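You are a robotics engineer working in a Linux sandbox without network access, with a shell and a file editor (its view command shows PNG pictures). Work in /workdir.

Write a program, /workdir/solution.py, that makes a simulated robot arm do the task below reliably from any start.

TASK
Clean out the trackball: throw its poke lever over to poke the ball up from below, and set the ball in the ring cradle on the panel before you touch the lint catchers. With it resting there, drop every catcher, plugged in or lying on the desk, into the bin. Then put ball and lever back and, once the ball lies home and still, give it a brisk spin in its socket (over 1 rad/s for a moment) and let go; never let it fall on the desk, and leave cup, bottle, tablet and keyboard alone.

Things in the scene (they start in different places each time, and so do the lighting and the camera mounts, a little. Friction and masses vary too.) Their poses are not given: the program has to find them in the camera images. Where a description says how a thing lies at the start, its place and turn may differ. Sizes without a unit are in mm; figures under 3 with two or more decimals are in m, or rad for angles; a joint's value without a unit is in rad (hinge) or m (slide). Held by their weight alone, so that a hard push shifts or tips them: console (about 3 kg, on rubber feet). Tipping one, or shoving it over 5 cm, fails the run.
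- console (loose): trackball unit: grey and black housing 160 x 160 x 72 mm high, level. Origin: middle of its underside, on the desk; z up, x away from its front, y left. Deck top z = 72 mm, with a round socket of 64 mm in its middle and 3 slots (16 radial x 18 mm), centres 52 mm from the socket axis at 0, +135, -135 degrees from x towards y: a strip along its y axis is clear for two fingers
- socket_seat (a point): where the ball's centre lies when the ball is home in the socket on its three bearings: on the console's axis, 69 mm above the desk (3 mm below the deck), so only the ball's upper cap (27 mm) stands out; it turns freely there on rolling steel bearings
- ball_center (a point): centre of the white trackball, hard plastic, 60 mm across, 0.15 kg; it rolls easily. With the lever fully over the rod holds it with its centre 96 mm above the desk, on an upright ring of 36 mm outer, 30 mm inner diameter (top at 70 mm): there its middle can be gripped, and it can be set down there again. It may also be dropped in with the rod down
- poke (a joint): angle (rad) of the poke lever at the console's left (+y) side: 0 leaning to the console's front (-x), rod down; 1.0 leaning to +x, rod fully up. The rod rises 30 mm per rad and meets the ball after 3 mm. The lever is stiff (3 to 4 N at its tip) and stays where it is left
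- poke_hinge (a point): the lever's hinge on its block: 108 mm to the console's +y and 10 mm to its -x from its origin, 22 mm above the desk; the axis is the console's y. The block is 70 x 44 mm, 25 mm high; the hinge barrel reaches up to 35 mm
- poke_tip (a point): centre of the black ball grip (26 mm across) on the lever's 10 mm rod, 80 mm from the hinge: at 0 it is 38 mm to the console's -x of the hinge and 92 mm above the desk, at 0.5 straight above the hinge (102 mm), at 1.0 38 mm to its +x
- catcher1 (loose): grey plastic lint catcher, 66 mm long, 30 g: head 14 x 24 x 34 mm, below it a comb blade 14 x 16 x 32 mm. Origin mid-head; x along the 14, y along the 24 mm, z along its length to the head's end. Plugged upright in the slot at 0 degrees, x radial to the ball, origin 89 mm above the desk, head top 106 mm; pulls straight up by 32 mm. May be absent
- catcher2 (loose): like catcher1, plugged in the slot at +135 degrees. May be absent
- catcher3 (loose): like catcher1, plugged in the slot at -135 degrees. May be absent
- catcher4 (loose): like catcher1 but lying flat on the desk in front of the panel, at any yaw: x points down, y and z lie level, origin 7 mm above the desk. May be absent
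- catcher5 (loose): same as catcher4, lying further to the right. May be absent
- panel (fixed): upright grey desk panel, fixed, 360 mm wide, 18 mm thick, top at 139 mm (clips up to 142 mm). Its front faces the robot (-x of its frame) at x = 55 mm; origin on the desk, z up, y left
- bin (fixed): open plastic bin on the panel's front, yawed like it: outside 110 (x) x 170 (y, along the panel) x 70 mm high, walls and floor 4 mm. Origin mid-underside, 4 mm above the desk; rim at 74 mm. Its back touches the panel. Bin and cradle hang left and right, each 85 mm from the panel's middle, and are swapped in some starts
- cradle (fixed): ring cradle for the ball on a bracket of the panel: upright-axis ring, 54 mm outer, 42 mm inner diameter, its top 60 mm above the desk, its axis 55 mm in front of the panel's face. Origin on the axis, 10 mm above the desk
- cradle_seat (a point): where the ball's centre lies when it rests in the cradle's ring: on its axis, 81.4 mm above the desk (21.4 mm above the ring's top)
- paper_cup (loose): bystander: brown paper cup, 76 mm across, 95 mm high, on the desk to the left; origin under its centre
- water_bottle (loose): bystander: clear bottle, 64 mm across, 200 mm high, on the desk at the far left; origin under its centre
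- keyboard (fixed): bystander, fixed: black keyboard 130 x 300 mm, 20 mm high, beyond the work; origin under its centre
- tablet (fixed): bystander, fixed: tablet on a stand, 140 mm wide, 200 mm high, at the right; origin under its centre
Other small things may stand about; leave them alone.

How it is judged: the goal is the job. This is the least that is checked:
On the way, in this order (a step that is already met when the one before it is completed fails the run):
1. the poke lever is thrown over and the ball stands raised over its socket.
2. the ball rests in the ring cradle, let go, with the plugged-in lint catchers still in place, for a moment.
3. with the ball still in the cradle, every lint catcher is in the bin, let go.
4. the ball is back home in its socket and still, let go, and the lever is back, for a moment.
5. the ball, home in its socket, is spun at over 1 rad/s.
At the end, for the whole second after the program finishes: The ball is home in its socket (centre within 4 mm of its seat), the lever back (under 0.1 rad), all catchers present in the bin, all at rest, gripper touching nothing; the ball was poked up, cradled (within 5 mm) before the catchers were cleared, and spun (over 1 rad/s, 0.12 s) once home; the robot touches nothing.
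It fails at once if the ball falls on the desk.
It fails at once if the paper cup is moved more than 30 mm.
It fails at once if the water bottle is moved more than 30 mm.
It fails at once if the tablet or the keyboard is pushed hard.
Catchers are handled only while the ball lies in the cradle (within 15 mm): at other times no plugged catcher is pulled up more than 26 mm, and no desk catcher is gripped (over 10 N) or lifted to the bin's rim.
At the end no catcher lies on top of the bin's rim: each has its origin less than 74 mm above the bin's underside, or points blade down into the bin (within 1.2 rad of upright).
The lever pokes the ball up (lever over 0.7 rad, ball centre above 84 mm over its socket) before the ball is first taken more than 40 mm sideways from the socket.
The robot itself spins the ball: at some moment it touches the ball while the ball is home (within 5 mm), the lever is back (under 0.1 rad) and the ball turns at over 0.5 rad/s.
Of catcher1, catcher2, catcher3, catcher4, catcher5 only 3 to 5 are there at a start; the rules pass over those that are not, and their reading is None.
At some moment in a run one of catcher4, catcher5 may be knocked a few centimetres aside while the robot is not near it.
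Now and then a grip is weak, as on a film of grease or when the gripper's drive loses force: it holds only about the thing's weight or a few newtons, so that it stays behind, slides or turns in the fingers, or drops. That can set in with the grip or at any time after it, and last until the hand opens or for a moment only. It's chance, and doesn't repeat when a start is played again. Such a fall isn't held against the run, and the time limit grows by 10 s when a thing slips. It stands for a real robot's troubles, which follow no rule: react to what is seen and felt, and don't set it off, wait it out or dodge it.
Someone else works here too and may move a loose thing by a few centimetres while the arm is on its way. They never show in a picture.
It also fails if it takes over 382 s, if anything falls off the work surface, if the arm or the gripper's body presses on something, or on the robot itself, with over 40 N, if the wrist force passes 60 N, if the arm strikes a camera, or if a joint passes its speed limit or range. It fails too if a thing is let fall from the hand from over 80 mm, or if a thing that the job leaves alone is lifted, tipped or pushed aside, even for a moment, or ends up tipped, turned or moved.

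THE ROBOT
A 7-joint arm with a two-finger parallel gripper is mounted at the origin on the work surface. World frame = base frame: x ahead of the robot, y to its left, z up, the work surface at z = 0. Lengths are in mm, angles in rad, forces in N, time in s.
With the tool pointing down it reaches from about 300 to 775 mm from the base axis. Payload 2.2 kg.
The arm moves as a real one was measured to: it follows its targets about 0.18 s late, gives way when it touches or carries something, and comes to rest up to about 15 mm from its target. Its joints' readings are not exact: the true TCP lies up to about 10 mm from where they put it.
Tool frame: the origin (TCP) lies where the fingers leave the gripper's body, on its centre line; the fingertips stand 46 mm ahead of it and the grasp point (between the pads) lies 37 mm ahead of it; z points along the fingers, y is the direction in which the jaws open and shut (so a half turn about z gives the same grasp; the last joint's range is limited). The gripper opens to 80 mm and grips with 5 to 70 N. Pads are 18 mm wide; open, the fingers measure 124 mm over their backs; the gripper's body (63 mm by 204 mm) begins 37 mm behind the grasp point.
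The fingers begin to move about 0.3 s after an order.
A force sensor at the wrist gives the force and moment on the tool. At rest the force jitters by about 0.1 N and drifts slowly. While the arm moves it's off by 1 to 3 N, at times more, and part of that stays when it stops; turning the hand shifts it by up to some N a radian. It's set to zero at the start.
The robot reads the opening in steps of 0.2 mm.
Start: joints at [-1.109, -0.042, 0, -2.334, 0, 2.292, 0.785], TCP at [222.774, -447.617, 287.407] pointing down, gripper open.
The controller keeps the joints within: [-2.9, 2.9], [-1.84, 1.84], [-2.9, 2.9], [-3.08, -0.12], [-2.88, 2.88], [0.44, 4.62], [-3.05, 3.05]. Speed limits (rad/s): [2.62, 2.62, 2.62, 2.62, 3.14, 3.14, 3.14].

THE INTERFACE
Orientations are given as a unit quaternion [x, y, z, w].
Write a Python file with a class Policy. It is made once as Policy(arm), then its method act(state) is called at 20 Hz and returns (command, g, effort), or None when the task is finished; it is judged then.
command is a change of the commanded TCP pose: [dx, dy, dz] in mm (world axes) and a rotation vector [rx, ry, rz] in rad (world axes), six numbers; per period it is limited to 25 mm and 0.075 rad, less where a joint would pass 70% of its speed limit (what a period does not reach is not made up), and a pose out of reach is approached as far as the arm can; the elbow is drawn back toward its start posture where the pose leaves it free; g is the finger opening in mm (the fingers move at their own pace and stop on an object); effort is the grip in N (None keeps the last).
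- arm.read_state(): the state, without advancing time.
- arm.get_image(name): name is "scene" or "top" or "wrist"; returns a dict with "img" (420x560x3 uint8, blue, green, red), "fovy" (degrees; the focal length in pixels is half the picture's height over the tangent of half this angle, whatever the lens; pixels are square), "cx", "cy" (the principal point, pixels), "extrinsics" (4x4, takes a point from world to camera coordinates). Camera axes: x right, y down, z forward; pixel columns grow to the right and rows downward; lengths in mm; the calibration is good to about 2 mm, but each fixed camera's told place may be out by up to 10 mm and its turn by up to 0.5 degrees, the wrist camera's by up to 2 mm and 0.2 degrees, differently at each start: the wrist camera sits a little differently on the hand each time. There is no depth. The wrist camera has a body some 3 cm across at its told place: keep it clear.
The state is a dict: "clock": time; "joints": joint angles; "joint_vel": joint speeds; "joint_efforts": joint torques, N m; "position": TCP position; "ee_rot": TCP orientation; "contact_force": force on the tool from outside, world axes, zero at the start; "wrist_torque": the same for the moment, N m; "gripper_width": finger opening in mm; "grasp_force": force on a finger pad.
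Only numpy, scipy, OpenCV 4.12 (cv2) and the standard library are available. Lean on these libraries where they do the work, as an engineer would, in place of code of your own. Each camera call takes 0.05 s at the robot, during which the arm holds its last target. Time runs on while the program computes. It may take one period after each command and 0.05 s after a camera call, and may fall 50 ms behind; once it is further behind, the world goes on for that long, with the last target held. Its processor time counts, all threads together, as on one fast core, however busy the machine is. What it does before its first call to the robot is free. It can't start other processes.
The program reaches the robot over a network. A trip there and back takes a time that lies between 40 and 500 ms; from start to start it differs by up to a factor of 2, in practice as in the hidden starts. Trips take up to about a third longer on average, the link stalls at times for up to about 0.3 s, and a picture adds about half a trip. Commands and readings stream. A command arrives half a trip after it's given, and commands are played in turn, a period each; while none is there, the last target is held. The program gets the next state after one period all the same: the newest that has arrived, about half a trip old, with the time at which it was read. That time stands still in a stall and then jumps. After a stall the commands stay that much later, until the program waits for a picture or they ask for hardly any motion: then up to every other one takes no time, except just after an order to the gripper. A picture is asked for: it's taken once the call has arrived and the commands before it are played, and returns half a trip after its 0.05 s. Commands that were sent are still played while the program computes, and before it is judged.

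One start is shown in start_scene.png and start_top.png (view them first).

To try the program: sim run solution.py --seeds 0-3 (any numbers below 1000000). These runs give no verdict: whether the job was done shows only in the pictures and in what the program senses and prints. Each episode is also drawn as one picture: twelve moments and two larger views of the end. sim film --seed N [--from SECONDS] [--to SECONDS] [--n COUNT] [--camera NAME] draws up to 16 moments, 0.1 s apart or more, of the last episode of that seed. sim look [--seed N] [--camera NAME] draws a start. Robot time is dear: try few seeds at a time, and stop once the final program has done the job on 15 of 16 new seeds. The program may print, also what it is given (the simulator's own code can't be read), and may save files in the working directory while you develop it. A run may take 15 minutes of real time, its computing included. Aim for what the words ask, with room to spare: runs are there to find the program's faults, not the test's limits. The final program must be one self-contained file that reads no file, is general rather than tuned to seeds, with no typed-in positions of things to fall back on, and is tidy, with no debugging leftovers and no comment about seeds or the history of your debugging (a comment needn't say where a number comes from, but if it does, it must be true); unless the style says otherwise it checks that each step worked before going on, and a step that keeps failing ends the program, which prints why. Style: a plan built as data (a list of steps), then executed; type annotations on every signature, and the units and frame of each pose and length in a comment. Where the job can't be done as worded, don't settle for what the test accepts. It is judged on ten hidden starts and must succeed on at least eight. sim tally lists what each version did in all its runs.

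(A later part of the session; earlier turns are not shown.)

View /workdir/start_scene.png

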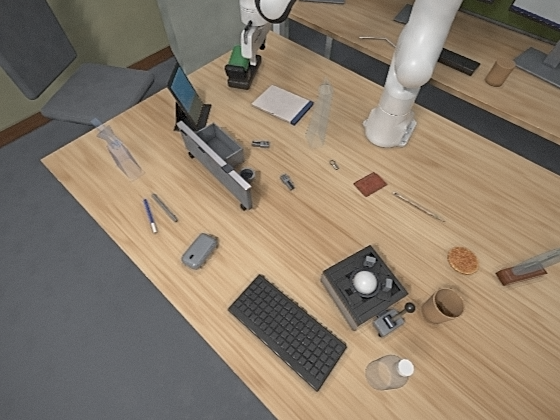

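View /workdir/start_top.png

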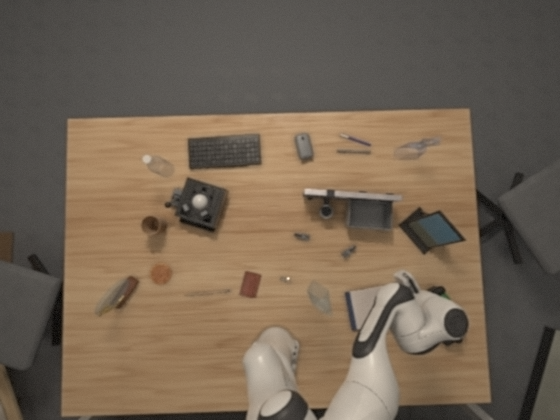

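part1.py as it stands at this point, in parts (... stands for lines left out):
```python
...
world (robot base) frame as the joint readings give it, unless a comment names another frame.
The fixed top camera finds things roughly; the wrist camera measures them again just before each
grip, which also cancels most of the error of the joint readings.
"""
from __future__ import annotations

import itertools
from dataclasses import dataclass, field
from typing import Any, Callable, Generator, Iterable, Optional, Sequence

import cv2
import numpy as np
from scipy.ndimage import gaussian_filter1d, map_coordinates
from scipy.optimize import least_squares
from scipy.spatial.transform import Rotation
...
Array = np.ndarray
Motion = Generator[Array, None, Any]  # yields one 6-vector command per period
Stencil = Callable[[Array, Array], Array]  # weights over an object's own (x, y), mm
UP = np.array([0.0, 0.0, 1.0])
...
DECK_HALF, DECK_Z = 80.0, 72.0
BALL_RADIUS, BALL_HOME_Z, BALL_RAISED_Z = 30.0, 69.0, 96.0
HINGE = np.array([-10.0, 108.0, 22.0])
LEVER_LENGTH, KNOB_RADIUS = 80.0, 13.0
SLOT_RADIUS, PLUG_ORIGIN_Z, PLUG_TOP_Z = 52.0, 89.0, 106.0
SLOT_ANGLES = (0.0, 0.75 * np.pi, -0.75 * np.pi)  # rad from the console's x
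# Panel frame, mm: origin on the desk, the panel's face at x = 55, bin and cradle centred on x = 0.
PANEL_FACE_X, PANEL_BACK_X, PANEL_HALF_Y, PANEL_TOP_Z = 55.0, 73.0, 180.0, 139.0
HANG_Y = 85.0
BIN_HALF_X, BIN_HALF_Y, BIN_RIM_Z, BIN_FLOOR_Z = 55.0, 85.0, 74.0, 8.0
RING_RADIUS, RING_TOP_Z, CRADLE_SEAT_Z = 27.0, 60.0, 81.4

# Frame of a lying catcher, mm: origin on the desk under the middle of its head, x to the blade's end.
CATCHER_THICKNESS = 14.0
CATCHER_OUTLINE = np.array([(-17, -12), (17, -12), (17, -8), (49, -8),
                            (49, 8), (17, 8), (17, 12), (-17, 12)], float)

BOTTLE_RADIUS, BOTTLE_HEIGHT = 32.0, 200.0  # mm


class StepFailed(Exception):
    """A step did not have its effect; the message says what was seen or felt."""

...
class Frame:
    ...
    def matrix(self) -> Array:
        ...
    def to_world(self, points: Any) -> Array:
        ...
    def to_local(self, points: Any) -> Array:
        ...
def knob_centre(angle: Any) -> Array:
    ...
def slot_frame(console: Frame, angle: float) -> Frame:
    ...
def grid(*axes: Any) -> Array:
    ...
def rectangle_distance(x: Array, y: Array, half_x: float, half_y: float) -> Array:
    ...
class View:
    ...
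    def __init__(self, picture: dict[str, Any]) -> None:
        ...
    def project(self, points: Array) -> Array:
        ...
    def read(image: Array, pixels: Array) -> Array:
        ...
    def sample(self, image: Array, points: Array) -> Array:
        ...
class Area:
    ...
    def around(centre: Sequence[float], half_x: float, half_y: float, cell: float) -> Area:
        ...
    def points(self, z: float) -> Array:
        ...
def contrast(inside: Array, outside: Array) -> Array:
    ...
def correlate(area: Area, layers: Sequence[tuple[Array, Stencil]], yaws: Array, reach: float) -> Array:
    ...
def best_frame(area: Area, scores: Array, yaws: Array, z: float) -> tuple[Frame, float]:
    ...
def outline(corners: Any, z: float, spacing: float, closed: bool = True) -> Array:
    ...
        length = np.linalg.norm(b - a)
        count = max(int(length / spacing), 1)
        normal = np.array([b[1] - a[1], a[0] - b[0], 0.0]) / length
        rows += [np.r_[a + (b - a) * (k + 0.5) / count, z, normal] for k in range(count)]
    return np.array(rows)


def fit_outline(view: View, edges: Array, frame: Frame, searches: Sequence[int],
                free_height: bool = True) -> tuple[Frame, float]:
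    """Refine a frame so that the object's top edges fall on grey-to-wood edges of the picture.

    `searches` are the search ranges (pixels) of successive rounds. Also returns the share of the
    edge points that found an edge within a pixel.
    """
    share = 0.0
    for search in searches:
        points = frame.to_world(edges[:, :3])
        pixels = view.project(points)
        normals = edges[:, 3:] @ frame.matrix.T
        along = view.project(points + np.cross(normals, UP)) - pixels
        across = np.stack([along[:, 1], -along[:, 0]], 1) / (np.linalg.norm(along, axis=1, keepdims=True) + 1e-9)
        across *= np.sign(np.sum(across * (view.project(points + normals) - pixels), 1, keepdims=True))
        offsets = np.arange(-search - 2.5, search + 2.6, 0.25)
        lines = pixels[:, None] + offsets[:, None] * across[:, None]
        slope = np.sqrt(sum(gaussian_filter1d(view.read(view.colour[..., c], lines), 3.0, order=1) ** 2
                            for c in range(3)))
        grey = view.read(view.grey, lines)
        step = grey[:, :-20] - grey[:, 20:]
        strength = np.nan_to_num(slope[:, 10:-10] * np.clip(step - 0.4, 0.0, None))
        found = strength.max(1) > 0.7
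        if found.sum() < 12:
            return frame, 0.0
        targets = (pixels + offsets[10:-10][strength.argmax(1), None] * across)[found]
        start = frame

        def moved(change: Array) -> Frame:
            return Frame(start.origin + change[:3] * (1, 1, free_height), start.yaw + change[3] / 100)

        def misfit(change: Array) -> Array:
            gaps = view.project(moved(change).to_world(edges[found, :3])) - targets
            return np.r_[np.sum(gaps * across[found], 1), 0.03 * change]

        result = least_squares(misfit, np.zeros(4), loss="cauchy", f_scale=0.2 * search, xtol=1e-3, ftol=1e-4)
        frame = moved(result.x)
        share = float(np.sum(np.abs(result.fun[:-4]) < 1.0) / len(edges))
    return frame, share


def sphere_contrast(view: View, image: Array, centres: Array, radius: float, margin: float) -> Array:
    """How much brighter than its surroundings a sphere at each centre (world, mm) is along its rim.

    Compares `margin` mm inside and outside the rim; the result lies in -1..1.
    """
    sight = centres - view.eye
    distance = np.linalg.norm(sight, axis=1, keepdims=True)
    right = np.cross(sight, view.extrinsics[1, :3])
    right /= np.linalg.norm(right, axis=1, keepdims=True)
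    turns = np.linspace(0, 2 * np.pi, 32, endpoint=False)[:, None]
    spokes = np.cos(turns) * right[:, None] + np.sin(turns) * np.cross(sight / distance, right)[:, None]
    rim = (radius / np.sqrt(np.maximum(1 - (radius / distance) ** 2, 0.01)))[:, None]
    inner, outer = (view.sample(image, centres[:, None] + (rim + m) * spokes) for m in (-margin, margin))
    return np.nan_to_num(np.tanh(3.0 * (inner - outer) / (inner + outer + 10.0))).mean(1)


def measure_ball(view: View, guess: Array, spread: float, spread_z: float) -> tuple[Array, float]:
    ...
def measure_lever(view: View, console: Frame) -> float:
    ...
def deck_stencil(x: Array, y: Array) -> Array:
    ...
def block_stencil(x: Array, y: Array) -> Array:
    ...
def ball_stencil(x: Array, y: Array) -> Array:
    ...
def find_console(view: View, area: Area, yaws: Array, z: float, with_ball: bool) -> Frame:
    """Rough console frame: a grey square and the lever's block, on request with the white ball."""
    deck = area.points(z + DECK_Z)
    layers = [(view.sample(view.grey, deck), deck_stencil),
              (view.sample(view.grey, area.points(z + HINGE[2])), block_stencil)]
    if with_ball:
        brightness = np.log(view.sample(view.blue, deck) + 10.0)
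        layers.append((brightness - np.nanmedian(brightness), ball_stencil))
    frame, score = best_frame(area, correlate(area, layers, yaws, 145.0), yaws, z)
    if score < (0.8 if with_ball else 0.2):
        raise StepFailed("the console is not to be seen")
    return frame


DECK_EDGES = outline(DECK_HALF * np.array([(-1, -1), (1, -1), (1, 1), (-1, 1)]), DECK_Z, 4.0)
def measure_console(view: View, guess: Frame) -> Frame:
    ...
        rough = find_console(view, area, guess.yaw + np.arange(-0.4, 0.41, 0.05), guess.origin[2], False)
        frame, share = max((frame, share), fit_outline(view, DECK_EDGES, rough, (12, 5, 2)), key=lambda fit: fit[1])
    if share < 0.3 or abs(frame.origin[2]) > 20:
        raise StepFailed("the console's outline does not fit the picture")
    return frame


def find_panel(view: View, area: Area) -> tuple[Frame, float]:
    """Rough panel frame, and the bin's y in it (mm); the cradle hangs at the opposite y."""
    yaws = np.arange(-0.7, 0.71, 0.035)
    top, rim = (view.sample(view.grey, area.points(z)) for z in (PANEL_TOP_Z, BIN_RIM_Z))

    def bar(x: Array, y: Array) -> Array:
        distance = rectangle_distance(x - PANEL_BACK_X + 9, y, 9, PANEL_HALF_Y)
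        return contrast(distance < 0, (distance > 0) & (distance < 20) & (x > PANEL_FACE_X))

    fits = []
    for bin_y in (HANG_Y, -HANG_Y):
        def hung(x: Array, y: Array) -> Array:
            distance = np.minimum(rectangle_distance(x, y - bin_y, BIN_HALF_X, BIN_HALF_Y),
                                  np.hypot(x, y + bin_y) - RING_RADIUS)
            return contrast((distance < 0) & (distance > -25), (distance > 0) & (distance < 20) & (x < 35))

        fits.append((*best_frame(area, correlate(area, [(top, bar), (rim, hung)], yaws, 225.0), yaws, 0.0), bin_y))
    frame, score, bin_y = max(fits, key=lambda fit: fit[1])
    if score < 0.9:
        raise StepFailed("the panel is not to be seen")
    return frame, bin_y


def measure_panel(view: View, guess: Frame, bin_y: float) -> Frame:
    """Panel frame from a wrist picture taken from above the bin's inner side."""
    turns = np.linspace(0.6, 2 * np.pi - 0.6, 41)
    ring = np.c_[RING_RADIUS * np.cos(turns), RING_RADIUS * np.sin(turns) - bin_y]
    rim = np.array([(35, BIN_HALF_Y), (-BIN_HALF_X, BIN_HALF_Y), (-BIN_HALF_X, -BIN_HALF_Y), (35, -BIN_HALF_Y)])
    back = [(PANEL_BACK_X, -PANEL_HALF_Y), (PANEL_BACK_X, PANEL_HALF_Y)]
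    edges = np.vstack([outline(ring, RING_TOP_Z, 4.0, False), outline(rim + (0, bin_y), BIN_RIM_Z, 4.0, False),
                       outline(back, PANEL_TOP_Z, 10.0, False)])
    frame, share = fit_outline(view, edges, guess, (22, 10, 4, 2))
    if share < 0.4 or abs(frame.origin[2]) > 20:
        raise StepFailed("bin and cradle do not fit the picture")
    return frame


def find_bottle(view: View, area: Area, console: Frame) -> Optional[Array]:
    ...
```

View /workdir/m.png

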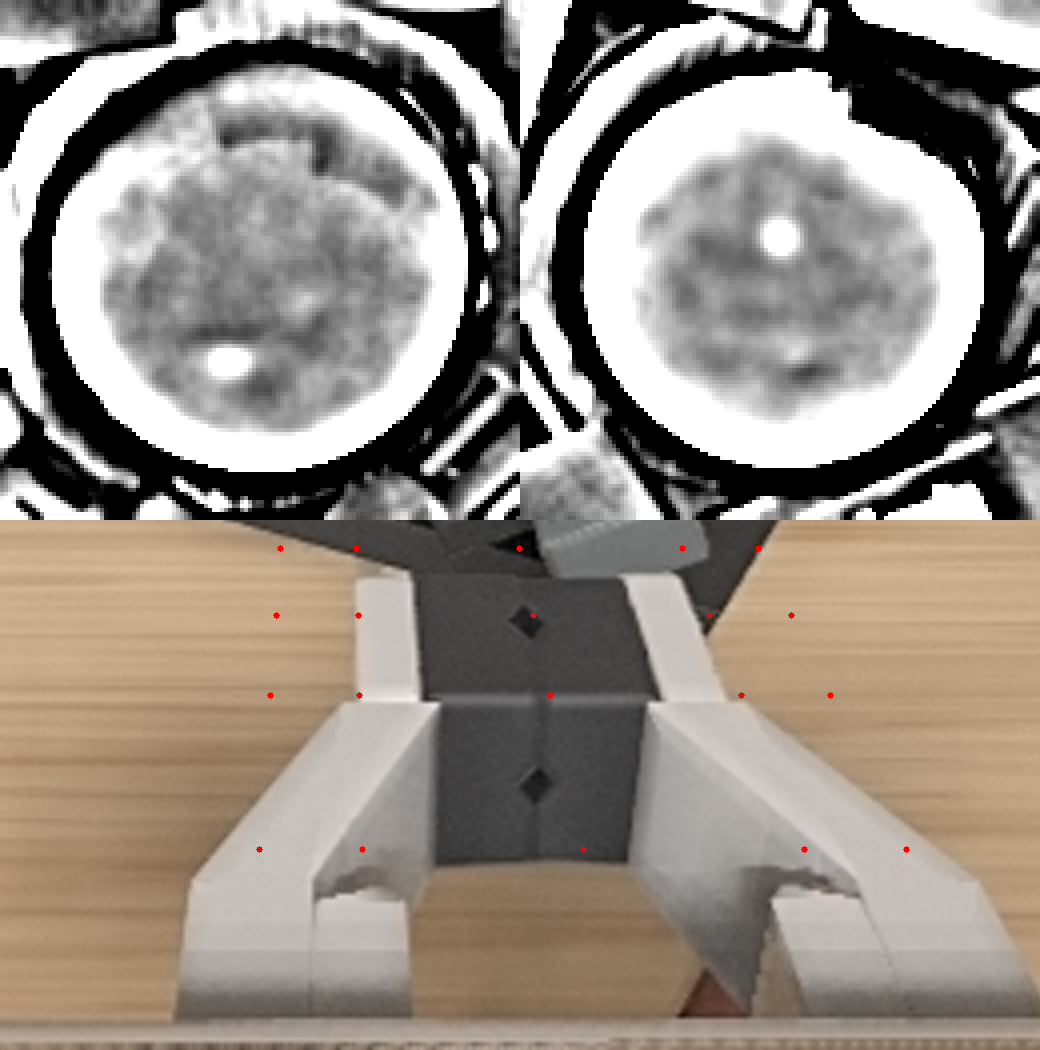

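```bash
cd /workdir; python3 - <<'E'
s=open('part1.py').read()
a=s.index('def fit_outline');b=s.index('def sphere_contrast')
s=s[:a]+'''def fit_outline(view: View, edges: Array, frame: Frame, searches: Sequence[int]) -> tuple[Frame, float]:
    """Refine a frame so that the object's top edges fall on grey-to-wood edges of the picture.

    `searches` are the search ranges (pixels) of successive rounds. A small tilt is fitted too and
    dropped: it comes from the joint readings. Also returns the share of the edge points that fit.
    """
    sight = frame.to_local(view.eye) - edges[:, :3]
    edges = edges[np.sum(sight * edges[:, 3:], 1) < 0.03 * sight[:, 2]]  # no side face shows behind these
    middle = edges[:, :3].mean(0)

    def placed(change: Array) -> Array:
        tilt = Rotation.from_rotvec(np.r_[change[4:], 0.0] / 100)
        return shifted(change).to_world(tilt.apply(edges[:, :3] - middle) + middle)

    def shifted(change: Array) -> Frame:
        return Frame(frame.origin + change[:3], frame.yaw + change[3] / 100)

    fitted, share = np.zeros(6), 0.0
    for search in searches:
        points, normals = placed(fitted), edges[:, 3:] @ shifted(fitted).matrix.T
        pixels = view.project(points)
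        along = view.project(points + np.cross(normals, UP)) - pixels
        across = np.stack([along[:, 1], -along[:, 0]], 1) / (np.linalg.norm(along, axis=1, keepdims=True) + 1e-9)
        across *= np.sign(np.sum(across * (view.project(points + normals) - pixels), 1, keepdims=True))
        offsets = np.arange(-search - 2.5, search + 2.6, 0.25)  # pixels
        lines = pixels[:, None] + offsets[:, None] * across[:, None]
        slope = np.sqrt(sum(gaussian_filter1d(view.read(view.colour[..., c], lines), 3.0, order=1) ** 2
                            for c in range(3)))
        grey = view.read(view.grey, lines)
        strength = np.nan_to_num(slope[:, 10:-10] * np.clip(grey[:, :-20] - grey[:, 20:] - 0.4, 0.0, None))
        found = strength.max(1) > 0.7
        if found.sum() < 12:
            return frame, 0.0
        targets = pixels + offsets[10:-10][strength.argmax(1), None] * across

        def misfit(change: Array) -> Array:
            gaps = np.sum((view.project(placed(change)) - targets) * across, 1)
            return np.r_[gaps[found], 0.02 * change[:4], 0.2 * search * change[4:] ** 2 / 4]

        result = least_squares(misfit, fitted, loss="cauchy", f_scale=0.2 * search, xtol=1e-3, ftol=1e-4)
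        fitted, share = result.x, float(np.sum(np.abs(result.fun[:-6]) < 1.0) / len(edges))
    return shifted(fitted), share


'''.replace("0.2 * search * change[4:] ** 2 / 4","0.07 * search * change[4:]")+s[b:]
s=s.replace("(0.8 if with_ball else 0.2)","(0.5 if with_ball else 0.2)")
s=s.replace('''"""Panel frame from a wrist picture taken from above the bin's inner side."""''','''"""Panel frame from a wrist picture taken from above; the guess may be some millimetres out."""''')
s=s.replace('''def find_panel(view: View, area: Area) -> tuple[Frame, float]:''','''def find_panel(view: View, area: Area, yaws: Array) -> tuple[Frame, float]:''').replace("    yaws = np.arange(-0.7, 0.71, 0.035)\n","")
s=s.replace("if score < 0.9:","if score < 0.6:").replace("(22, 10, 4, 2)","(12, 6, 3, 2)")
s=s.replace('''CATCHER_THICKNESS = 14.0
CATCHER_OUTLINE = np.array([(-17, -12), (17, -12), (17, -8), (49, -8),
                            (49, 8), (17, 8), (17, 12), (-17, 12)], float)
''','''HEAD_HALF_LENGTH, BLADE_END = 17.0, 49.0
HEAD_WIDTH, BLADE_WIDTH, CATCHER_THICKNESS = 24.0, 16.0, 14.0
''')
open('part1.py','w').write(s)
E
cat > part2.py <<'E'


def slot_is_filled(view: View, slot: Frame) -> bool:
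    """Whether a catcher stands in a slot: its head's top is lighter than the deck, an empty slot darker."""
    def level(xs: Any, ys: Any, z: float) -> float:
        return float(np.nanmedian(view.sample(view.blue, slot.to_world(grid(xs, ys, [z])))))

    head = level(np.linspace(-4, 4, 5), np.linspace(-8, 8, 7), PLUG_TOP_Z)
    hole = level(np.linspace(-5, 5, 5), np.linspace(-6, 6, 5), DECK_Z)
    deck = level(np.linspace(-6, 6, 5), [-26, -22, -18, 18, 22, 26], DECK_Z)
    DBG('slot', round(head / deck, 2), round(hole / deck, 2))
    return head / deck + hole / deck > 1.9


@dataclass(frozen=True)
class Catcher:
    """A catcher that lies flat or on its narrow side."""
    frame: Frame
    on_side: bool

    @property
    def height(self) -> float:
        return HEAD_WIDTH if self.on_side else CATCHER_THICKNESS

    @property
    def middle(self) -> Array:
        return self.frame.to_world([(BLADE_END - HEAD_HALF_LENGTH) / 2, 0.0, self.height / 2])

    def width_at(self, x: float) -> float:
        """Its level width (mm) at `x` mm from the middle of its head."""
        return CATCHER_THICKNESS if self.on_side else HEAD_WIDTH if x < HEAD_HALF_LENGTH + 5 else BLADE_WIDTH

    def points(self) -> Array:
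        """World points (mm) along its edges."""
        rows = [grid([x], np.array([-0.5, 0.5]) * self.width_at(x), [2.0, self.height])
                for x in np.linspace(-HEAD_HALF_LENGTH, BLADE_END, 9)]
        return self.frame.to_world(np.vstack(rows))

    def distance(self, x: Array, y: Array) -> Array:
        """Distance (mm) from its outline, in its own frame."""
        head = rectangle_distance(x, y, HEAD_HALF_LENGTH, self.width_at(0.0) / 2)
        blade = rectangle_distance(x - BLADE_END / 2, y, BLADE_END / 2, self.width_at(BLADE_END) / 2)
        return np.minimum(head, blade)


def match_catcher(view: View, shown: Array, centre: Array, half: float, cell: float, yaws: Array,
                  on_side: bool) -> tuple[Catcher, float]:
    """Best catcher near `centre` (a point on the desk, mm) in `shown`, a grey map with hidden parts NaN.

    The score is about 0.9 for a catcher in full view and shrinks with the part that is hidden.
    """
    model = Catcher(Frame(centre, 0.0), on_side)
    area = Area.around(centre, half, half, cell)
    grey = view.sample(shown, area.points(centre[2] + model.height - 2.0))

    def body(x: Array, y: Array) -> Array:
        weights = np.clip(-model.distance(x, y) / cell, 0.0, 1.0)
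        return weights / weights.sum()

    def border(x: Array, y: Array) -> Array:
        weights = np.clip((3.5 - np.abs(model.distance(x, y) - 4.5)) / cell, 0.0, 1.0)
        return weights / weights.sum()

    scores = correlate(area, [(1.5 * grey - 0.5, body), (-0.6 * (grey + 1.0), border)], yaws, BLADE_END + 12.0)
    frame, score = best_frame(area, scores, yaws, centre[2])
    return Catcher(frame, on_side), score


def grey_patches(view: View, shown: Array, area: Area, z: float) -> list[Array]:
    """The connected grey patches of a picture, each as the points (mm) it covers on the level z."""
    points = area.points(z)
    mask = cv2.morphologyEx((view.sample(shown, points) > 0).astype(np.uint8), cv2.MORPH_OPEN, np.ones((3, 3)))
    count, labels = cv2.connectedComponents(mask)
    return [points[labels == label] for label in range(1, count)]


def find_catchers(view: View, shown: Array, area: Area, desk_z: float) -> list[Catcher]:
    """The catchers lying in an area of the desk (whose height reads `desk_z` mm)."""
    cell = area.xs[1] - area.xs[0]
    shown, found = shown.copy(), []
    for patch in grey_patches(view, shown, area, desk_z + CATCHER_THICKNESS):
        size = len(patch) * cell ** 2  # mm^2
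        if not 300 < size < 4000:
            continue
        centre = np.r_[patch.mean(0)[:2], desk_z]
        half = np.ptp(patch, axis=0).max() / 2 + 45.0
        for _ in range(1 + int(size > 2000)):
            rough = (match_catcher(view, shown, centre, half, 2.0, np.arange(0, 2 * np.pi, 0.13), on_side)
                     for on_side in (False, True))
            catcher, _ = max(rough, key=lambda fit: fit[1] - 0.1 * fit[0].on_side)
            catcher, score = match_catcher(view, shown, catcher.frame.origin, 62.0, 1.0,
                                           catcher.frame.yaw + np.arange(-0.12, 0.13, 0.03), catcher.on_side)
            DBG('patch', np.round(centre), size, round(score, 2), catcher.on_side, round(catcher.frame.yaw, 2))
            if score > (0.55 if catcher.on_side else 0.25):
                found.append(catcher)
                blank(view, shown, catcher.points(), 2)
    return found


def blank(view: View, image: Array, points: Array, border: int) -> None:
    """Set the part of an image to NaN that a convex body (world points, mm) covers, plus a border (pixels)."""
    hull = cv2.convexHull(np.clip(view.project(points), -4000, 4000).round().astype(np.int32))
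    cv2.fillConvexPoly(image, hull, np.nan)
    cv2.polylines(image, [hull], True, np.nan, 2 * border)


# ------------------------------------------------------------------------- hand and obstacles

GRASP_DEPTH, TIP_DEPTH = 37.0, 9.0  # mm: from the TCP to the grasp point, from there to the fingertips
MAX_OPENING = 80.0  # mm


@dataclass(frozen=True)
class Pose:
    """A hand pose: grasp point (world, mm) and angles (rad), all zero when it points down, camera ahead.

    `yaw` turns it about the vertical and is not wrapped; `pitch` leans the fingers toward the camera's
    side; `roll` tips the line of the jaws. The hand frame is the tool frame moved to the grasp point.
    """
    point: Array
    yaw: float
    pitch: float = 0.0
    roll: float = 0.0

    @cached_property
    def matrix(self) -> Array:
        return Rotation.from_euler("ZYX", [self.yaw, -self.pitch, np.pi + self.roll]).as_matrix()

    @property
    def vector(self) -> Array:
        return np.r_[self.point, self.yaw, self.pitch, self.roll]

    @staticmethod
    def of(vector: Array) -> Pose:
        return Pose(vector[:3], *vector[3:])

    def moved(self, shift: Any) -> Pose:
        return replace(self, point=self.point + shift)

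    def backed(self, distance: float) -> Pose:
        """The pose `distance` mm back along the fingers."""
        return self.moved(-distance * self.matrix[:, 2])

    def to_world(self, points: Any) -> Array:
        return np.asarray(points, float) @ self.matrix.T + self.point

    def to_local(self, points: Any) -> Array:
        return (np.asarray(points, float) - self.point) @ self.matrix


def sphere_points(radius: float) -> Array:
    """Points on a sphere of the given radius (mm) about the origin."""
    directions = grid(*[np.linspace(-1, 1, 4)] * 3)
    return radius * directions / np.linalg.norm(directions, axis=1, keepdims=True)


def finger_points(opening: float, side: float) -> Array:
    """Points on one finger (side -1 or +1) at an opening (mm); hand frame, mm."""
    profile = [(9, 0, 13), (0, 0, 14), (-9, 0, 15), (-18, 4, 20), (-27, 8, 25), (-37, 8, 25)]  # z, inner y, outer y
    return np.vstack([grid([-9, 0, 9], side * (opening / 2 + np.linspace(inner, outer, 3)), [z])
                      for z, inner, outer in profile])


def body_points() -> Array:
    """Points on the gripper's body and on the wrist above it; hand frame, mm."""
    xs, ys, zs = np.linspace(-31.5, 31.5, 7), np.linspace(-102, 102, 21), np.linspace(-103, -GRASP_DEPTH, 5)
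    box = grid(xs, ys, zs)
    box = box[(np.abs(box[:, 0]) == 31.5) | (np.abs(box[:, 1]) == 102) | (box[:, 2] == -GRASP_DEPTH)]
    turns, heights = grid(np.arange(0, 2 * np.pi, 0.4), [-112, -140, -170, -200]).T
    return np.vstack([box, np.c_[52 * np.cos(turns), 52 * np.sin(turns), heights]])


@dataclass(frozen=True)
class Solid:
    """An obstacle: an upright box (half sizes, mm) about a frame's origin, grown by `round_xy` mm in
    the level directions (a cylinder, if the box is a line) and by `round_all` mm in all (a sphere)."""
    frame: Frame
    half: Sequence[float]
    round_xy: float = 0.0
    round_all: float = 0.0

    @staticmethod
    def box(frame: Frame, low: Sequence[float], high: Sequence[float], round_xy: float = 0.0) -> Solid:
        """The box between two corners given in `frame` (mm)."""
        return Solid(Frame(frame.to_world(np.add(low, high) / 2), frame.yaw), np.subtract(high, low) / 2, round_xy)

    @staticmethod
    def sphere(centre: Array, radius: float) -> Solid:
        return Solid(Frame(centre, 0.0), (0.0, 0.0, 0.0), 0.0, radius)

    def distance(self, points: Array) -> float:
        """Least distance (mm, negative inside) of world points from it."""
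        x, y, z = (np.abs(self.frame.to_local(points)) - self.half).T
        level = np.hypot(np.maximum(x, 0), np.maximum(y, 0)) + np.minimum(np.maximum(x, y), 0) - self.round_xy
        outside = np.hypot(np.maximum(level, 0), np.maximum(z, 0))
        return float(np.min(outside + np.minimum(np.maximum(level, z), 0))) - self.round_all

    def hull(self) -> Array:
        """World points (mm) whose convex hull is the solid."""
        turns = np.arange(0, 2 * np.pi, np.pi / 8)
        rounding = self.round_xy * np.c_[np.cos(turns), np.sin(turns), 0 * turns]
        rounding = sphere_points(self.round_all) if self.round_all else rounding
        corners = grid(*[(-h, h) for h in self.half])
        return self.frame.to_world((corners[:, None] + rounding).reshape(-1, 3))


def clearance(solids: Iterable[Solid], points: Array, enough: float = 40.0) -> float:
    """Least distance (mm, at most `enough`) of world points from the solids."""
    low, high = points.min(0), points.max(0)
    least = enough
    for solid in solids:
        reach = np.array([np.hypot(*solid.half[:2]) + solid.round_xy] * 2 + [solid.half[2]]) + solid.round_all
        if np.all(solid.frame.origin + reach + least > low) and np.all(solid.frame.origin - reach - least < high):
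            least = min(least, solid.distance(points))
    return least


@dataclass
class Scene:
    """What is known of the things on the desk; world frame, mm and rad."""
    console: Frame
    panel: Frame
    bin_y: float  # the bin's y in the panel frame
    bottle: Optional[Array]
    ball: Optional[Array]  # its centre; None while it is in the hand or lost
    lever: float = 0.0
    plugged: list[float] = field(default_factory=lambda: list(SLOT_ANGLES))  # angles of the filled slots
    clutter: list[Solid] = field(default_factory=list)  # other things on the desk, taken to be tall

    @property
    def cradle_seat(self) -> Array:
        return self.panel.to_world([0.0, -self.bin_y, CRADLE_SEAT_Z])

    def panel_solids(self) -> list[Solid]:
        y, hx, hy = self.bin_y, BIN_HALF_X, BIN_HALF_Y
        walls = [((-hx, y - hy), (4 - hx, y + hy)), ((hx - 4, y - hy), (hx, y + hy)),
                 ((-hx, y - hy), (hx, y - hy + 4)), ((-hx, y + hy - 4), (hx, y + hy))]
        return [Solid.box(self.panel, (PANEL_FACE_X - 3, -PANEL_HALF_Y, 0), (PANEL_BACK_X + 3, PANEL_HALF_Y, 142)),
                *(Solid.box(self.panel, (*low, 4), (*high, BIN_RIM_Z)) for low, high in walls),
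                Solid.box(self.panel, (-hx, y - hy, 4), (hx, y + hy, BIN_FLOOR_Z)),
                Solid.box(self.panel, (0, -y, 10), (0, -y, RING_TOP_Z), RING_RADIUS),
                Solid.box(self.panel, (0, -y - 13, 0), (PANEL_FACE_X, -y + 13, 30))]

    def housing_solids(self) -> list[Solid]:
        return [Solid.box(self.console, (-DECK_HALF, -DECK_HALF, 0), (DECK_HALF, DECK_HALF, DECK_Z)),
                Solid.box(self.console, (-DECK_HALF - 22, -DECK_HALF + 5, 0), (-DECK_HALF, DECK_HALF - 5, 25)),
                Solid.box(self.console, HINGE - (35, 28, 22), HINGE + (35, 22, 13))]

    def lever_solids(self) -> list[Solid]:
        hinge, knob = self.console.to_world([HINGE, knob_centre(self.lever)])
        return [Solid.sphere(knob, KNOB_RADIUS), *(Solid.sphere(p, 8.0) for p in np.linspace(hinge, knob, 6)[1:-1])]

    def solids(self, without: Any = None) -> list[Solid]:
        """All obstacles, except the one to be handled: "ball", "lever" or a slot's angle."""
        solids = self.panel_solids() + self.housing_solids()
        solids += [Solid.box(slot_frame(self.console, angle), (-7, -12, DECK_Z), (7, 12, PLUG_TOP_Z))
                   for angle in self.plugged if angle != without]
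        if without != "lever":
            solids += self.lever_solids()
        if without != "ball" and self.ball is not None:
            solids.append(Solid.sphere(self.ball, BALL_RADIUS))
        if self.bottle is not None:
            solids.append(Solid.box(Frame(self.bottle, 0.0), (0, 0, 0), (0, 0, BOTTLE_HEIGHT), BOTTLE_RADIUS + 12))
        return solids


# ------------------------------------------------------------------------------ arm and servo

PERIOD = 0.05  # s
LINKS = ((0, 333, 0), (0, 0, -1), (0, 316, 1), (82.5, 0, 1), (-82.5, 384, -1), (0, 0, 1), (88, 0, 1))  # a, d (mm), twist
FLANGE_TO_TCP = 66.0  # mm
JOINT_LOW = np.array([-2.9, -1.84, -2.9, -3.08, -2.88, 0.44, -3.05])  # rad
JOINT_HIGH = np.array([2.9, 1.84, 2.9, -0.12, 2.88, 4.62, 3.05])  # rad
JOINT_FRICTION = np.array([0.65, 1.1, 0.65, 1.0, 0.83, 0.6, 0.52])  # N m, measured
JOINT_STIFFNESS = np.diag([40.0, 30.0, 50.0, 25.0, 35.0, 25.0, 10.0])  # N m/rad
FLANGE_STIFFNESS = np.diag([400.0, 400.0, 400.0, 15.0, 15.0, 15.0])  # N/m and N m/rad
METRIC = np.array([1e-3, 1e-3, 1e-3, 1.0, 1.0, 1.0])  # takes (mm, rad) to (m, rad)


def kinematics(joints: Array, depth: float) -> tuple[Array, Array]:
    """Tool pose (4x4, mm) and Jacobian (m, rad) of the point `depth` mm ahead of the TCP."""
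    pose, axes, origins = np.eye(4), [], []
    for (a, d, twist), angle in zip(LINKS, joints - np.r_[np.zeros(6), np.pi / 4]):
        c, s, level = np.cos(angle), np.sin(angle), 1 - abs(twist)
        pose = pose @ np.array([[c, -s, 0, a], [s * level, c * level, -twist, -d * twist],
                                [s * twist, c * twist, level, d * level], [0, 0, 0, 1]])
        axes.append(pose[:3, 2].copy())
        origins.append(pose[:3, 3].copy())
    pose[:3, 3] += (107.0 + FLANGE_TO_TCP + depth) * pose[:3, 2]
    return pose, np.vstack([np.cross(axes, pose[:3, 3] - np.array(origins)).T / 1000, np.transpose(axes)])


def pose_gap(point: Array, matrix: Array, from_point: Array, from_matrix: Array) -> Array:
    """Shift (mm) and rotation vector (rad), in world axes, that lead from one pose to another."""
    return np.r_[point - from_point, Rotation.from_matrix(matrix @ from_matrix.T).as_rotvec()]


def unwound(pose: Pose) -> Pose:
    """The same pose with its yaw in the turn that the last joint can reach."""
    middle = np.arctan2(pose.point[1], pose.point[0]) + np.pi / 4
    return replace(pose, yaw=middle + (pose.yaw - middle + np.pi) % (2 * np.pi) - np.pi)


def reachable(pose: Pose) -> bool:
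    """Whether the arm can take a pose with its elbow up and every joint well inside its range."""
    azimuth = np.arctan2(pose.point[1], pose.point[0])
    joints = np.array([azimuth, 0.2, 0.0, -2.2, 0.0, 2.4, azimuth + np.pi / 4 - pose.yaw])
    for _ in range(12):
        tool, jacobian = kinematics(joints, GRASP_DEPTH)
        gap = pose_gap(pose.point, pose.matrix, tool[:3, 3], tool[:3, :3]) * METRIC
        if np.abs(gap).max() < 2e-3:
            return bool(np.all((joints > JOINT_LOW + (0.2, 0.2, 0.2, 0.08, 0.2, 0.2, 0.25)) & (joints < JOINT_HIGH - 0.25)))
        step = np.linalg.pinv(jacobian * (1, 1, 0, 1, 1, 1, 1)) @ gap
        joints += step / max(1.0, 2 * np.abs(step).max())
    return False


def timed_path(poses: Sequence[Pose], speed: float, turn_rate: float = 1.1) -> list[Pose]:
    """One pose per period along straight legs at `speed` (mm/s) and `turn_rate` (rad/s), corners rounded."""
    vectors = np.array([pose.vector for pose in poses])
    legs = np.diff(vectors, axis=0)
    durations = np.maximum(np.linalg.norm(legs[:, :3], axis=1) / speed, np.linalg.norm(legs[:, 3:], axis=1) / turn_rate)
    times = np.r_[0.0, np.cumsum(durations + 1e-6)]
    window = np.hanning(7 if speed < 130 else 12)[1:-1]
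    ramp = len(window) * PERIOD
    samples = np.arange(-ramp, times[-1] + ramp + PERIOD, PERIOD)
    path = [np.convolve(np.interp(samples, times, column), window / window.sum(), "valid") for column in vectors.T]
    return [Pose.of(vector) for vector in np.transpose(path)[2:]]


class Dropped(StepFailed):
    """The thing in the hand has gone."""


class Hand:
    """Steers the hand along reference poses and works the gripper.

    The arm is a soft spring with dry friction in every joint. The command therefore leads the
    reference by most of what it takes to overcome that friction and to carry the load, and a bias,
    learnt while the reference rests, removes the remainder.
    """

    def __init__(self, arm: Any) -> None:
        self.arm = arm
        self.state = arm.read_state()
        self.reference = self.pose
        self.sent_point = np.array(self.state["position"], float)  # commanded TCP, mm
        self.sent_matrix = self.reference.matrix
        self.bias = np.zeros(6)  # mm and rad, world axes
        self.slip_direction = np.zeros(7)  # per joint, -1..1
        self.opening, self.effort = MAX_OPENING, 20.0  # mm, N
        self.load = np.zeros(3)  # force that the hand is to exert, N, world axes
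        self.held: Optional[Array] = None  # points of the thing in the hand; hand frame, mm
        self.least_width = 0.0  # a narrower grip (mm) means that the thing has gone
        self.camera = self.pose.to_local(View(arm.get_image("wrist")).eye)  # hand frame, mm
        self.body = np.vstack([body_points(), self.camera + sphere_points(27.0)])

    @property
    def pose(self) -> Pose:
        """The pose that the joint readings give."""
        rotation = Rotation.from_quat(self.state["ee_rot"])
        yaw, pitch, roll = (rotation * Rotation.from_euler("x", np.pi)).as_euler("ZYX")
        return unwound(Pose(self.state["position"] + GRASP_DEPTH * rotation.as_matrix()[:, 2], yaw, -pitch, roll))

    @property
    def force(self) -> Array:
        return np.array(self.state["contact_force"], float)

    @property
    def width(self) -> float:
        return float(self.state["gripper_width"])

    def points(self, opening: float) -> Array:
        """Points on the hand at an opening (mm), and on what it holds; hand frame, mm."""
        held = [] if self.held is None else [self.held]
        return np.vstack([self.body, finger_points(opening, -1), finger_points(opening, 1), *held])

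    def error(self) -> Array:
        """What the hand lacks to the reference: mm at the grasp point and rad, world axes."""
        now = self.pose
        return pose_gap(self.reference.point, self.reference.matrix, now.point, now.matrix)

    def tick(self) -> Array:
        """The next command."""
        if self.held is not None and self.width < self.least_width:
            self.held, self.load = None, np.zeros(3)
            raise Dropped("the thing slipped out of the fingers")
        joints = np.asarray(self.state["joints"], float)
        jacobian, at_flange = kinematics(joints, GRASP_DEPTH)[1], kinematics(joints, -FLANGE_TO_TCP)[1]
        behind = np.linalg.pinv(jacobian) @ (self.error() * METRIC)  # rad per joint
        self.slip_direction += 0.4 * (np.clip(behind / 0.002, -1, 1) - self.slip_direction)
        torque = 0.85 * JOINT_FRICTION * self.slip_direction + jacobian[:3].T @ self.load
        stiffness = JOINT_STIFFNESS + at_flange.T @ FLANGE_STIFFNESS @ at_flange
        lead = jacobian @ np.linalg.solve(stiffness, torque) / METRIC + self.bias
        matrix = Rotation.from_rotvec(lead[3:]).as_matrix() @ self.reference.matrix
        point = self.reference.point + lead[:3] - GRASP_DEPTH * matrix[:, 2]
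        command = pose_gap(point, matrix, self.sent_point, self.sent_matrix)
        joint_step = np.abs(np.linalg.pinv(kinematics(joints, 0.0)[1]) @ (command * METRIC)).max()
        command /= max(1.0, np.linalg.norm(command[:3]) / 22, np.linalg.norm(command[3:]) / 0.07, joint_step / 0.08)
        self.sent_point = self.sent_point + command[:3]
        self.sent_matrix = Rotation.from_rotvec(command[3:]).as_matrix() @ self.sent_matrix
        return command

    def wait(self, duration: float) -> Motion:
        for _ in range(round(duration / PERIOD)):
            yield self.tick()

    def follow(self, path: Sequence[Pose], force_limit: float = 14.0) -> Motion:
        """Run along a path; if the force changes by more than the limit (N), back up and fail."""
        before, strikes = self.force, 0
        for index, self.reference in enumerate(path):
            strikes = strikes + 1 if np.linalg.norm(self.force - before) > force_limit else 0
            if strikes > 1:
                for self.reference in path[max(index - 16, 0):index][::-1]:
                    yield self.tick()
                raise StepFailed("the hand ran into something")
            yield self.tick()

    def move(self, goal: Pose, speed: float) -> Motion:
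        """Straight move at `speed` (mm/s)."""
        yield from self.follow(timed_path([self.reference, goal], speed))

    def settle(self, tolerance: float, patience: float = 2.5) -> Motion:
        """Hold the reference until the hand rests within `tolerance` mm, for at most `patience` s more."""
        yield from self.wait(0.45)
        last, calm = self.error(), 0
        for _ in range(round(patience / PERIOD)):
            yield self.tick()
            error = self.error()
            slow = np.linalg.norm((error - last)[:3]) < 0.4 and np.linalg.norm((error - last)[3:]) < 0.003
            close = np.linalg.norm(error[:3]) < tolerance and np.linalg.norm(error[3:]) < tolerance / 90
            calm, last = calm + 1 if slow and close else 0, error
            if calm > 2:
                break
            if slow:
                limit = np.r_[np.full(3, 12.0), np.full(3, 0.03)]
                self.bias = np.clip(self.bias + 1.3 * PERIOD * np.clip(error, -limit / 3, limit / 3), -limit, limit)
        DBG('settle', round(self.state['clock'], 1), _, np.round(self.error()[:3], 1), np.round(self.error()[3:], 3), np.round(self.bias[:3], 1), np.round(self.force, 1))

    def set_fingers(self, opening: float, effort: float) -> Motion:
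        """Order an opening (mm) and a grip (N), and wait until the fingers have stopped."""
        self.opening, self.effort = opening, effort
        widths = []
        while len(widths) < 60 and not (len(widths) > 17 and np.ptp(widths[-5:]) < 0.7):
            widths.append(self.width)
            yield self.tick()

    def release(self, opening: float) -> Motion:
        self.held, self.load = None, np.zeros(3)
        yield from self.set_fingers(opening, self.effort)

    def look(self, camera: str = "wrist") -> View:
        return View(self.arm.get_image(camera))

    def eye_at(self, eye: Array, yaw: float, pitch: float = 0.0, roll: float = 0.0) -> Pose:
        """The pose that puts the wrist camera at a world point (mm)."""
        pose = Pose(eye, yaw, pitch, roll)
        return pose.moved(-pose.matrix @ self.camera)
E
sed -i 's/^from dataclasses import dataclass, field/from dataclasses import dataclass, field, replace\nfrom functools import cached_property/' part1.py
cat > t4.py <<'E'
DBG=print
exec(open('part1.py').read()+open('part2.py').read())
import pickle,glob,time
np.set_printoptions(precision=1,suppress=True,linewidth=150)
ims=[]
for f in sorted(glob.glob('data/p1*')):
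    P=pickle.load(open(f,'rb'))[1];v=View(P[0]);A=Area.around((520,0),330,640,4.)
    c=find_console(v,A,np.arange(-1.4,1.41,.07),0,True);p,by=find_panel(v,A,np.arange(-.7,.71,.035))
    c=measure_console(View(P[8]),c);v=View(P[2]);p,_=find_panel(v,Area.around(p.origin,160,260,3.),p.yaw+np.arange(-.07,.08,.035));print(p)
    for k in (2,3,4): print(measure_panel(View(P[k]),p,by))
    p=measure_panel(v,p,by)
    for k in (7,8,9,10,12):
        r=measure_console(View(P[k]),c);print(r.origin,r.yaw,[slot_is_filled(View(P[k]),slot_frame(r,a)) for a in SLOT_ANGLES])
    S=Scene(c,p,by,None,None)
    for k in (2,3,4,5,6,7):
        v=View(P[k]);sh=v.grey.copy();st=P[k]['state'];Rm=Rotation.from_quat(st['ee_rot'])
        for so in S.solids(): blank(v,sh,so.hull(),3)
        for sd in(-1,1): blank(v,sh,Rm.apply(finger_points(80,sd)+[0,0,37])+st['position'],8)
        t=time.process_time();C=find_catchers(v,sh,Area.around((460,-130),200,330,2.),p.origin[2]);print(k,time.process_time()-t)
        im=P[k]['img'].copy();im[np.isnan(sh)]//=2;im[np.isnan(sh),0]+=100
        for cc in C:
            for q in v.project(cc.points()[1::2]): cv2.circle(im,(round(q[0]),round(q[1])),1,(0,255,0),-1)
        ims.append(im)
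cv2.imwrite('m.png',np.vstack([np.hstack(ims[i:i+3]) for i in range(0,12,3)]))
E
python3 t4.py
```

View /workdir/m.png

```text
Frame(origin=array([ 554., -186.,    0.]), yaw=6.661338147750939e-16)
Frame(origin=array([ 553.5, -182.8,    4.7]), yaw=np.float64(0.006089393798559784))
Frame(origin=array([ 554.5, -179.6,    1.3]), yaw=np.float64(0.011401969889536978))
Frame(origin=array([ 551. , -180.6,    4.2]), yaw=np.float64(0.01072682207286661))
slot 0.42 0.4
slot 1.52 0.72
slot 1.96 0.88
[466.7  55.    3.1] 0.11312546219647134 [False, True, True]
slot 0.63 0.47
slot 1.51 0.9
slot 1.55 0.93
[464.9  58.2   2.7] 0.11744752164294094 [False, True, True]
slot 0.52 0.41
slot 1.4 0.54
slot 1.96 0.94
[465.4  57.2   2.3] 0.1184931345835941 [False, True, True]
slot 1.0 0.32
slot 1.37 0.57
slot 1.71 1.41
[467.7  55.7   2.3] 0.11778967491105671 [False, True, True]
slot 0.52 0.4
slot 1.46 0.63
slot 1.97 0.87
[465.8  56.7   2.4] 0.116212707146955 [False, True, True]
patch [ 415. -140.    5.] 1332.0 0.84 False 5.2
2 0.19160211400000016
patch [270. -52.   5.] 304.0 0.0 False 1.04
patch [ 417. -135.    5.] 1312.0 0.86 False 5.17
3 0.35056276499999983
patch [ 414. -139.    5.] 1276.0 0.85 False 5.2
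4 0.19087586400000012
patch [ 418. -134.    5.] 1256.0 0.85 False 5.2
5 0.193768924
patch [ 416. -135.    5.] 1288.0 0.89 False 5.2
6 0.1868993419999998
patch [ 424. -132.    5.] 1232.0 0.59 False 5.17
7 0.1922984940000001
Frame(origin=array([ 519., -296.,    0.]), yaw=-0.20999999999999955)
Frame(origin=array([ 517.5, -297. ,    6.7]), yaw=np.float64(-0.2227062835542248))
Frame(origin=array([ 520.2, -292.3,    9. ]), yaw=np.float64(-0.22125623931717203))
Frame(origin=array([ 515.8, -294.8,    4.7]), yaw=np.float64(-0.22006330950691555))
slot 1.93 1.94
slot 1.02 0.27
slot 2.02 1.4
[558.3 211.8   3.2] -0.32871371206175953 [True, False, True]
slot 1.78 1.76
slot 1.05 0.26
slot 1.98 1.53
[556.  214.7   3.8] -0.3260553310122548 [True, False, True]
slot 1.75 1.7
slot 0.89 0.31
slot 2.01 1.59
[556.9 213.6   3. ] -0.32573757121462854 [True, False, True]
slot 1.33 1.12
slot 0.15 0.1
slot 1.48 1.1
[557.7 212.2   3.3] -0.32542047616860487 [True, False, True]
slot 1.87 1.85
slot 0.93 0.32
slot 2.04 1.62
[557.3 213.1   3.1] -0.3262075457815064 [True, False, True]
patch [ 397. -261.    7.] 1512.0 0.82 False 4.71
patch [ 444. -120.    7.] 1380.0 0.85 False 5.0
2 0.4016247740000001
patch [ 266. -159.    7.] 2492.0 0.88 False 5.0
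patch [ 266. -159.    7.] 2492.0 0.45 False 4.78
patch [ 400. -239.    7.] 744.0 0.0 False 4.67
patch [ 446. -115.    7.] 1364.0 0.0 False 5.95
3 1.0994441129999997
patch [ 262. -260.    7.] 1376.0 0.86 False 4.71
patch [267.  22.   7.] 460.0 0.12 False 4.78
patch [ 395. -259.    7.] 1504.0 -0.0 False 1.56
patch [ 442. -120.    7.] 1312.0 0.88 False 5.01
4 0.9457785740000002
patch [ 401. -253.    7.] 1640.0 0.84 False 4.71
patch [ 447. -113.    7.] 1352.0 0.89 False 4.98
5 0.40640047599999995
patch [ 398. -251.    7.] 1460.0 0.89 False 4.71
patch [ 444. -113.    7.] 1284.0 0.91 False 5.04
6 0.38858644899999994
patch [ 456. -102.    7.] 1148.0 0.51 False 4.94
7 0.17595018800000073
```

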